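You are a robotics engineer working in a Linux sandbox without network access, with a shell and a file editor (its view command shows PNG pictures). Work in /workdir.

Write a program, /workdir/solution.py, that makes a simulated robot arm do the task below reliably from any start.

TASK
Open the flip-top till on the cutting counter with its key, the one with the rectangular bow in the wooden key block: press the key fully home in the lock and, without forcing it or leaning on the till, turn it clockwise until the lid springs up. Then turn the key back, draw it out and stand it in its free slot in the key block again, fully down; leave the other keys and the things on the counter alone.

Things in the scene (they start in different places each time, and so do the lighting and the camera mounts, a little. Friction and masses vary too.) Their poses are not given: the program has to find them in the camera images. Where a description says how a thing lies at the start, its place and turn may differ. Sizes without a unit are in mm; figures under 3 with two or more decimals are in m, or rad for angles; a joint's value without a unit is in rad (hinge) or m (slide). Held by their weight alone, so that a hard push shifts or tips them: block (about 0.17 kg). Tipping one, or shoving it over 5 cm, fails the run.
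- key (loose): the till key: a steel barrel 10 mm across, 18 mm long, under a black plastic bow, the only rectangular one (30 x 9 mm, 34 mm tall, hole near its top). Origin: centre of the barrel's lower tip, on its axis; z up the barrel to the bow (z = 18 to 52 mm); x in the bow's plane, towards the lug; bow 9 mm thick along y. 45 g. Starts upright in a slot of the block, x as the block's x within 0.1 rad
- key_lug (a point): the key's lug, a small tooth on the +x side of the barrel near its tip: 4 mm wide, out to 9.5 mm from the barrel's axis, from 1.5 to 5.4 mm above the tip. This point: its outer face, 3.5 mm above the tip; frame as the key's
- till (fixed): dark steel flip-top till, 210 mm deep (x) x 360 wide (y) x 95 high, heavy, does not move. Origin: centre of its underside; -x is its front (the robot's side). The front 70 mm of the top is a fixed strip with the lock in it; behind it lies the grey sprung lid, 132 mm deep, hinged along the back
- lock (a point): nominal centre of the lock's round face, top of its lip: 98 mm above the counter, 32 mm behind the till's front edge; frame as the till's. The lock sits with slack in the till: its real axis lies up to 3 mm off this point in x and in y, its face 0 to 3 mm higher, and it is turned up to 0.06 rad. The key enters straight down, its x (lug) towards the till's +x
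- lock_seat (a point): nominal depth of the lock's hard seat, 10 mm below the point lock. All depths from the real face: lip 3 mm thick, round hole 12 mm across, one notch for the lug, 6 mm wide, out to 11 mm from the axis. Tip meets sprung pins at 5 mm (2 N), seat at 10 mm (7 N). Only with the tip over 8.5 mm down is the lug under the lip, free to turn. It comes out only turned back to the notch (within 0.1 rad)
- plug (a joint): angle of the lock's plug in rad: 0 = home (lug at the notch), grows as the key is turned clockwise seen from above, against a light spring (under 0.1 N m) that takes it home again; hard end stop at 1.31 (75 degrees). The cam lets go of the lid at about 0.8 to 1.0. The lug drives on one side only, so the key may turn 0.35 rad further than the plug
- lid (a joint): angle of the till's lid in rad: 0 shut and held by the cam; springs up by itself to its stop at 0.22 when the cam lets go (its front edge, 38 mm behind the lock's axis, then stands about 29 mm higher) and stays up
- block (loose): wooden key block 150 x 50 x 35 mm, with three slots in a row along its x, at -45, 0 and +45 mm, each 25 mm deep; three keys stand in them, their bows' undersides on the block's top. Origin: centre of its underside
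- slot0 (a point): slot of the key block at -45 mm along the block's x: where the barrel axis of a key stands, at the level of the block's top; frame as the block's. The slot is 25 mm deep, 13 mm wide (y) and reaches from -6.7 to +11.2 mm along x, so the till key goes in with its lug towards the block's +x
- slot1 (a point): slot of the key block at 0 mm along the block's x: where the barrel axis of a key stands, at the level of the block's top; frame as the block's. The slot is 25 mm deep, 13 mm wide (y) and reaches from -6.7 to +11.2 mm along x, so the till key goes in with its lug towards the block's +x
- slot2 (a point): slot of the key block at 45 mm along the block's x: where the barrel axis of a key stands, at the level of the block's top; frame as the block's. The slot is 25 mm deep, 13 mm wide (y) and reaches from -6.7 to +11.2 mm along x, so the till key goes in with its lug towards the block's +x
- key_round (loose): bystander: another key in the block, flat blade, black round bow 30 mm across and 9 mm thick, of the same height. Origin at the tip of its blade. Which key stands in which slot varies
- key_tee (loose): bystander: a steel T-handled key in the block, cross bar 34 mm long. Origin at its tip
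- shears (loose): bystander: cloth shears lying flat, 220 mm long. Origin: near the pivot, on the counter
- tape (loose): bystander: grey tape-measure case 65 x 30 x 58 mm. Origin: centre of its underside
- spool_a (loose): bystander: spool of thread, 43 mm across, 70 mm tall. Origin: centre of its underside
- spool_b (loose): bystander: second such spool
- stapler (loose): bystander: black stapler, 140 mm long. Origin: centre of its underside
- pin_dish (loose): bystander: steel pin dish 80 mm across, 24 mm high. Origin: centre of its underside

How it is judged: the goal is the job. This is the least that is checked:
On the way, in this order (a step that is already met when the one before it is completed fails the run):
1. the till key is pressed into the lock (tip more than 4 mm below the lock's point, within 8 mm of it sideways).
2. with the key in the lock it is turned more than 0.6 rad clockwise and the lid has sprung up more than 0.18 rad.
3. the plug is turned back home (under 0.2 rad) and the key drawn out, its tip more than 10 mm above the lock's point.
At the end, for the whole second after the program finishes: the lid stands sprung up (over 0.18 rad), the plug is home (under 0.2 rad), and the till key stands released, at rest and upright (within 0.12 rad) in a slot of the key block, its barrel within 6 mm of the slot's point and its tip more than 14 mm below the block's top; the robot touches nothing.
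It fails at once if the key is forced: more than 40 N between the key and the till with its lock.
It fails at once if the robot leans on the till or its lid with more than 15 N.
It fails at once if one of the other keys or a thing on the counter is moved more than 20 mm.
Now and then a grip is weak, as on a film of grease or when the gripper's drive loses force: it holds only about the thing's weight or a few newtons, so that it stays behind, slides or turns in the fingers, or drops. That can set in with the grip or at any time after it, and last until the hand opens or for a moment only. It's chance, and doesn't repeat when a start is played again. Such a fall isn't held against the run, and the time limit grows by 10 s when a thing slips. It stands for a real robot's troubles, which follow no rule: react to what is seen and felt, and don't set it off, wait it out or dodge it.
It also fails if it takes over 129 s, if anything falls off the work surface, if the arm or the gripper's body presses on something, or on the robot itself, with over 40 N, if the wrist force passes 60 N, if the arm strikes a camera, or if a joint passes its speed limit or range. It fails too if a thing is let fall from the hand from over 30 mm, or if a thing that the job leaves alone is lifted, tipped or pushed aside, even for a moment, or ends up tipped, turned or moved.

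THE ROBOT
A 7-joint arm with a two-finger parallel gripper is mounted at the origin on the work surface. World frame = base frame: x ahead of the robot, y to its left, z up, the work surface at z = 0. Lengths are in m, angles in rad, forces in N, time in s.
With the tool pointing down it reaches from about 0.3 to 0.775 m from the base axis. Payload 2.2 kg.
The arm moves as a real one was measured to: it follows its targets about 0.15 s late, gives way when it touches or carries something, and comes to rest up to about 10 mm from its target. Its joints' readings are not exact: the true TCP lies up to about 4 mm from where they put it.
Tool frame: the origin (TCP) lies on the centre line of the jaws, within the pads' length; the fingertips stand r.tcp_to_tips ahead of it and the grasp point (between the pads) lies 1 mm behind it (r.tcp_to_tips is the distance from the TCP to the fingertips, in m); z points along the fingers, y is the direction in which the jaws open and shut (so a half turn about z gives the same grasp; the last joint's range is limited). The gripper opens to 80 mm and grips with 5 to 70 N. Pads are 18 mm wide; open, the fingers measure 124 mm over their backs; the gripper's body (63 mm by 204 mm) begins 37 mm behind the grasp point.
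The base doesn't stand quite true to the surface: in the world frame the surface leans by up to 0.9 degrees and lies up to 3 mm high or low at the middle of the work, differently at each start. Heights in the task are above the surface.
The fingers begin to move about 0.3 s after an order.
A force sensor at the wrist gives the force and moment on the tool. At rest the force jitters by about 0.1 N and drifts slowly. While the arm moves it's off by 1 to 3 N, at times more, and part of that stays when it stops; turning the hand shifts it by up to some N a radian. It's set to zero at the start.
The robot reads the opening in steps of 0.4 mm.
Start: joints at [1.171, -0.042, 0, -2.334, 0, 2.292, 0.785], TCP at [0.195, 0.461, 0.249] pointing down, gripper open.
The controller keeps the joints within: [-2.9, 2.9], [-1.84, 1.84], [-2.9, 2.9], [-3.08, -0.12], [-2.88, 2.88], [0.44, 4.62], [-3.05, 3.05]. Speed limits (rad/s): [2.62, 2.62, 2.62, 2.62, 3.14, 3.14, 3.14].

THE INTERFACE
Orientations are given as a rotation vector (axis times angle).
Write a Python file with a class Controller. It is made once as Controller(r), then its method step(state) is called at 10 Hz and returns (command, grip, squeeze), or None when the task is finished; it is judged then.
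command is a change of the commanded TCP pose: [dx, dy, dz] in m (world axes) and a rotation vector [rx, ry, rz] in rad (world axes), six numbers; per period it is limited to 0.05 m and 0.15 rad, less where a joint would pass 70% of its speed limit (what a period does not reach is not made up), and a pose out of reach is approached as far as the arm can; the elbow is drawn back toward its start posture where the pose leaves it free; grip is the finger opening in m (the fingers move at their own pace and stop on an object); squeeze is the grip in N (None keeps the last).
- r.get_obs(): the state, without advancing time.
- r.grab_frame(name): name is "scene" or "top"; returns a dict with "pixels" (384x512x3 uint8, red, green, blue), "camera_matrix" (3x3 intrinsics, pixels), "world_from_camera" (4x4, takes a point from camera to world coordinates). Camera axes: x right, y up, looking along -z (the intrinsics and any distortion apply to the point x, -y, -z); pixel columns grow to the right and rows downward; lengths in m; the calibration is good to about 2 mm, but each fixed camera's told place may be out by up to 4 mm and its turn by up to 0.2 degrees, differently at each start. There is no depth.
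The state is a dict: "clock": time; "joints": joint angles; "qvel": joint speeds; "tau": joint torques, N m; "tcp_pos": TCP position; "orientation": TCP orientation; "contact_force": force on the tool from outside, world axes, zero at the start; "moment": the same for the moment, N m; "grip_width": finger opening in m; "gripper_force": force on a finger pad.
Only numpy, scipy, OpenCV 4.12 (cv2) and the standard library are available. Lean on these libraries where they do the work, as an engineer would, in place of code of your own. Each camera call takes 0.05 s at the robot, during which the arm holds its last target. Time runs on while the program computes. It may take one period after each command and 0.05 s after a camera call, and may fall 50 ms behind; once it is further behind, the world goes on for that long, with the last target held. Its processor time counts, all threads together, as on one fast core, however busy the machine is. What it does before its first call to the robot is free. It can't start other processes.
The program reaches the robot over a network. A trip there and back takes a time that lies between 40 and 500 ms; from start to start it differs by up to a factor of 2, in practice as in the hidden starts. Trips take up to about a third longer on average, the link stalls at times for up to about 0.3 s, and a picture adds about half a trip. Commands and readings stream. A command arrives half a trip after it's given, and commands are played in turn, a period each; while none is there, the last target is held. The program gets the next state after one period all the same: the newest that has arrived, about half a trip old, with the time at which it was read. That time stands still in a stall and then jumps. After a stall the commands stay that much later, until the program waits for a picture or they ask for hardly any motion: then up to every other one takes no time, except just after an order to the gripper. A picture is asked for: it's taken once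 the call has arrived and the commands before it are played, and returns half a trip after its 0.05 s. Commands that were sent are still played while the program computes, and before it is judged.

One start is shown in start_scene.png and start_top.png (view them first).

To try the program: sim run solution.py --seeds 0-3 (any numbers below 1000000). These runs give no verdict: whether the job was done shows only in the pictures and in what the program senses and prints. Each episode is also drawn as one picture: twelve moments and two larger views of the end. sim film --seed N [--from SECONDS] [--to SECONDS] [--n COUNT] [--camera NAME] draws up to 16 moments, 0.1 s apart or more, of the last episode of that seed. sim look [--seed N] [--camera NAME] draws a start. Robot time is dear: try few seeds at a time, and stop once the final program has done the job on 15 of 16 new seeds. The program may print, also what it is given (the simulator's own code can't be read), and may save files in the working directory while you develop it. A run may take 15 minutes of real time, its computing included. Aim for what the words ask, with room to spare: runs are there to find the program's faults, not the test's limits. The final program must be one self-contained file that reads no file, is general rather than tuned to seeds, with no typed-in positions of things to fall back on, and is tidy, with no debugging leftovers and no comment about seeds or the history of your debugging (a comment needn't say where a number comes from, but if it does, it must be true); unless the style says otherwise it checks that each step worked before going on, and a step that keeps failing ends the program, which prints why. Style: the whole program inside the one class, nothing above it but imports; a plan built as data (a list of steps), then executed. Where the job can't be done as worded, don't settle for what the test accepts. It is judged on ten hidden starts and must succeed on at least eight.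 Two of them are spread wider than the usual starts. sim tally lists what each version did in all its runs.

View /workdir/start_scene.png

View /workdir/start_top.png

```bash
cd /workdir; ls -la; sim --help; sim run --help; sim look --help; sim film --help; nproc; python3 -V
```

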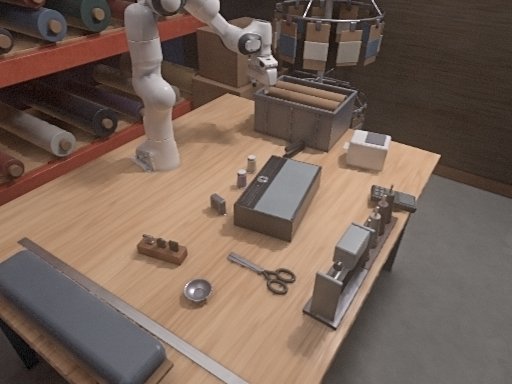

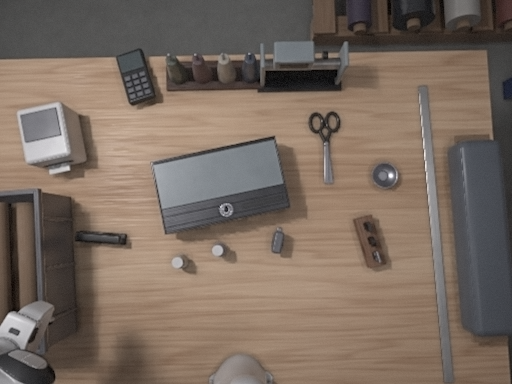

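```text
total 540
drwxr-xr-x  3 agent agent   4096 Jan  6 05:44 .
drwxr-xr-x 23 root  root    4096 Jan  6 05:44 ..
drwxr-xr-x  2 agent agent   4096 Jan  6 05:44 pics
-rw-r--r--  1 agent agent 284187 Jan  1  1970 start_scene.png
-rw-r--r--  1 agent agent 251442 Jan  1  1970 start_top.png
usage: sim [-h] {run,look,film,tally} ...

positional arguments:
  {run,look,film,tally}

options:
  -h, --help            show this help message and exit
usage: sim run [-h] [--seeds SEEDS] [--film] program

positional arguments:
  program

options:
  -h, --help     show this help message and exit
  --seeds SEEDS
  --film
usage: sim look [-h] [--seed SEED] [--camera CAMERA]

options:
  -h, --help       show this help message and exit
  --seed SEED
  --camera CAMERA
usage: sim film [-h] [--seed SEED] [--from START] [--to STOP] [--n N]
                [--camera CAMERA]

options:
  -h, --help       show this help message and exit
  --seed SEED
  --from START
  --to STOP
  --n N
  --camera CAMERA
4
Python 3.13.15
```

```bash
cd /workdir; mkdir -p data; cat > cap.py <<'E'
import numpy as np, pickle, time, os
class Controller:
    def __init__(s,r):
        s.r=r
    def step(s,st):
        r=s.r
        d={'st':st,'tips':r.tcp_to_tips}
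        for n in('top','scene'):
            d[n]=[r.grab_frame(n) for i in range(4)]
        k=len(os.listdir('/workdir/data'))
        pickle.dump(d,open('/workdir/data/s%d.pkl'%k,'wb'))
        if k<2:
            print(st,r.tcp_to_tips,[a for a in dir(r) if a[0]!='_'])
            for n in('top','scene'): print({a:b for a,b in d[n][0].items() if a!='pixels'})
        print(k,r.get_obs()['clock'])
        return None
E
time sim run cap.py --seeds 0-1; ls pics data; sim look --seed 2; sim tally; python3 -c "import matplotlib,PIL"
```

```text
seed 0: ran (5.26 s)
  peaks (forces smoothed over 0.04 s; joint_speed as a share of its limit): {'wrist_N': 0.03, 'joint_speed': 0.0}
  printed:
    {'clock': 0.0, 'joints': array([ 1.17089121e+00, -4.26282873e-02,  1.17208426e-04, -2.33729949e+00,
           -3.08720940e-07,  2.29222592e+00,  7.85416988e-01]), 'qvel': array([-0.0032299 , -0.00126014, -0.00236373,  0.00072904,  0.00203694,
            0.00492484,  0.00041333]), 'tau': array([ -0.09655096, -27.15597726,  -0.13560769,  21.27217572,
             0.47127672,   2.44840167,   0.0411537 ]), 'tcp_pos': array([0.19414145, 0.45945806, 0.2483064 ]), 'orientation': array([ 2.61719476,  1.73532982, -0.00319531]), 'contact_force': array([0., 0., 0.]), 'moment': array([-0.00160423, -0.00103768, -0.00241302]), 'gripper_force': 0.0, 'grip_width': 0.080514} 0.008 ['Unreachable', 'get_obs', 'grab_frame', 'tcp_to_tips']
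    {'camera_matrix': array([[405.78117242,   0.        , 261.84026194],
           [  0.        , 405.78117242, 196.01208684],
           [  0.        ,   0.        ,   1.        ]]), 'world_from_camera': array([[ 0.01252592,  0.9970578 , -0.07562305,  0.43176517],
           [-0.99988106,  0.01180899, -0.00992004, -0.07197477],
           [-0.00899782,  0.07573832,  0.99708713,  1.23841013],
           [ 0.        ,  0.        ,  0.        ,  1.        ]])}
    {'camera_matrix': array([[371.76357757,   0.        , 254.98430349],
           [  0.        , 371.76357757, 188.65906722],
           [  0.        ,   0.        ,   1.        ]]), 'world_from_camera': array([[ 0.83343792, -0.32632641,  0.44597343,  1.11031664],
           [ 0.55255026,  0.47993257, -0.68143447, -0.97899749],
           [ 0.00833289,  0.81435607,  0.58030574,  0.85960688],
           [ 0.        ,  0.        ,  0.        ,  1.        ]])}
    1 3.8
seed 1: ran (4.68 s)
  peaks (forces smoothed over 0.04 s; joint_speed as a share of its limit): {'wrist_N': 0.03, 'joint_speed': 0.0}
  printed:
    {'clock': 0.0, 'joints': array([ 1.17090196e+00, -4.26114868e-02,  1.02128525e-04, -2.33730223e+00,
            3.06595439e-06,  2.29225216e+00,  7.85395537e-01]), 'qvel': array([-2.78949359e-03, -3.77884637e-05,  3.48217470e-03,  2.79867969e-03,
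            2.01432045e-03,  2.76553471e-03,  1.26209008e-03]), 'tau': array([ -0.31552862, -26.85618134,  -0.3572219 ,  21.41677664,
             0.4830641 ,   2.47276757,   0.04077181]), 'tcp_pos': array([0.19414424, 0.45946016, 0.24829914]), 'orientation': array([ 2.61718715,  1.73535284, -0.00318933]), 'contact_force': array([0., 0., 0.]), 'moment': array([ 0.00238119, -0.00544806,  0.00161186]), 'gripper_force': 0.0, 'grip_width': 0.080514} 0.008 ['Unreachable', 'get_obs', 'grab_frame', 'tcp_to_tips']
    {'camera_matrix': array([[405.78117242,   0.        , 261.84026194],
           [  0.        , 405.78117242, 196.01208684],
           [  0.        ,   0.        ,   1.        ]]), 'world_from_camera': array([[ 0.01456731,  0.99770034, -0.0661953 ,  0.44842154],
           [-0.99952625,  0.01632509,  0.02609152, -0.0407126 ],
           [ 0.02711217,  0.06578385,  0.9974655 ,  1.22012389],
           [ 0.        ,  0.        ,  0.        ,  1.        ]])}
    {'camera_matrix': array([[371.76357757,   0.        , 254.98430349],
           [  0.        , 371.76357757, 188.65906722],
           [  0.        ,   0.        ,   1.        ]]), 'world_from_camera': array([[ 0.85132186, -0.29689828,  0.43255347,  1.104109  ],
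           [ 0.52393963,  0.52382178, -0.6716383 , -0.95091351],
           [-0.02717267,  0.79841227,  0.6014977 ,  0.86054143],
           [ 0.        ,  0.        ,  0.        ,  1.        ]])}
    0 3.275
2 run
data:
s0.pkl
s1.pkl

pics:
picture: /workdir/pics/look_1.png
version 1, cap.py: 2 runs, on seeds 0-1; peak wrist force 0 N, highest fall 0 mm, largest shift of a thing to be left alone 0 mm
The program as it stands hasn't run.

real	0m6.506s
user	0m0.019s
sys	0m0.011s
Traceback (most recent call last):
  File "<string>", line 1, in <module>
    import matplotlib,PIL
ModuleNotFoundError: No module named 'matplotlib'
```

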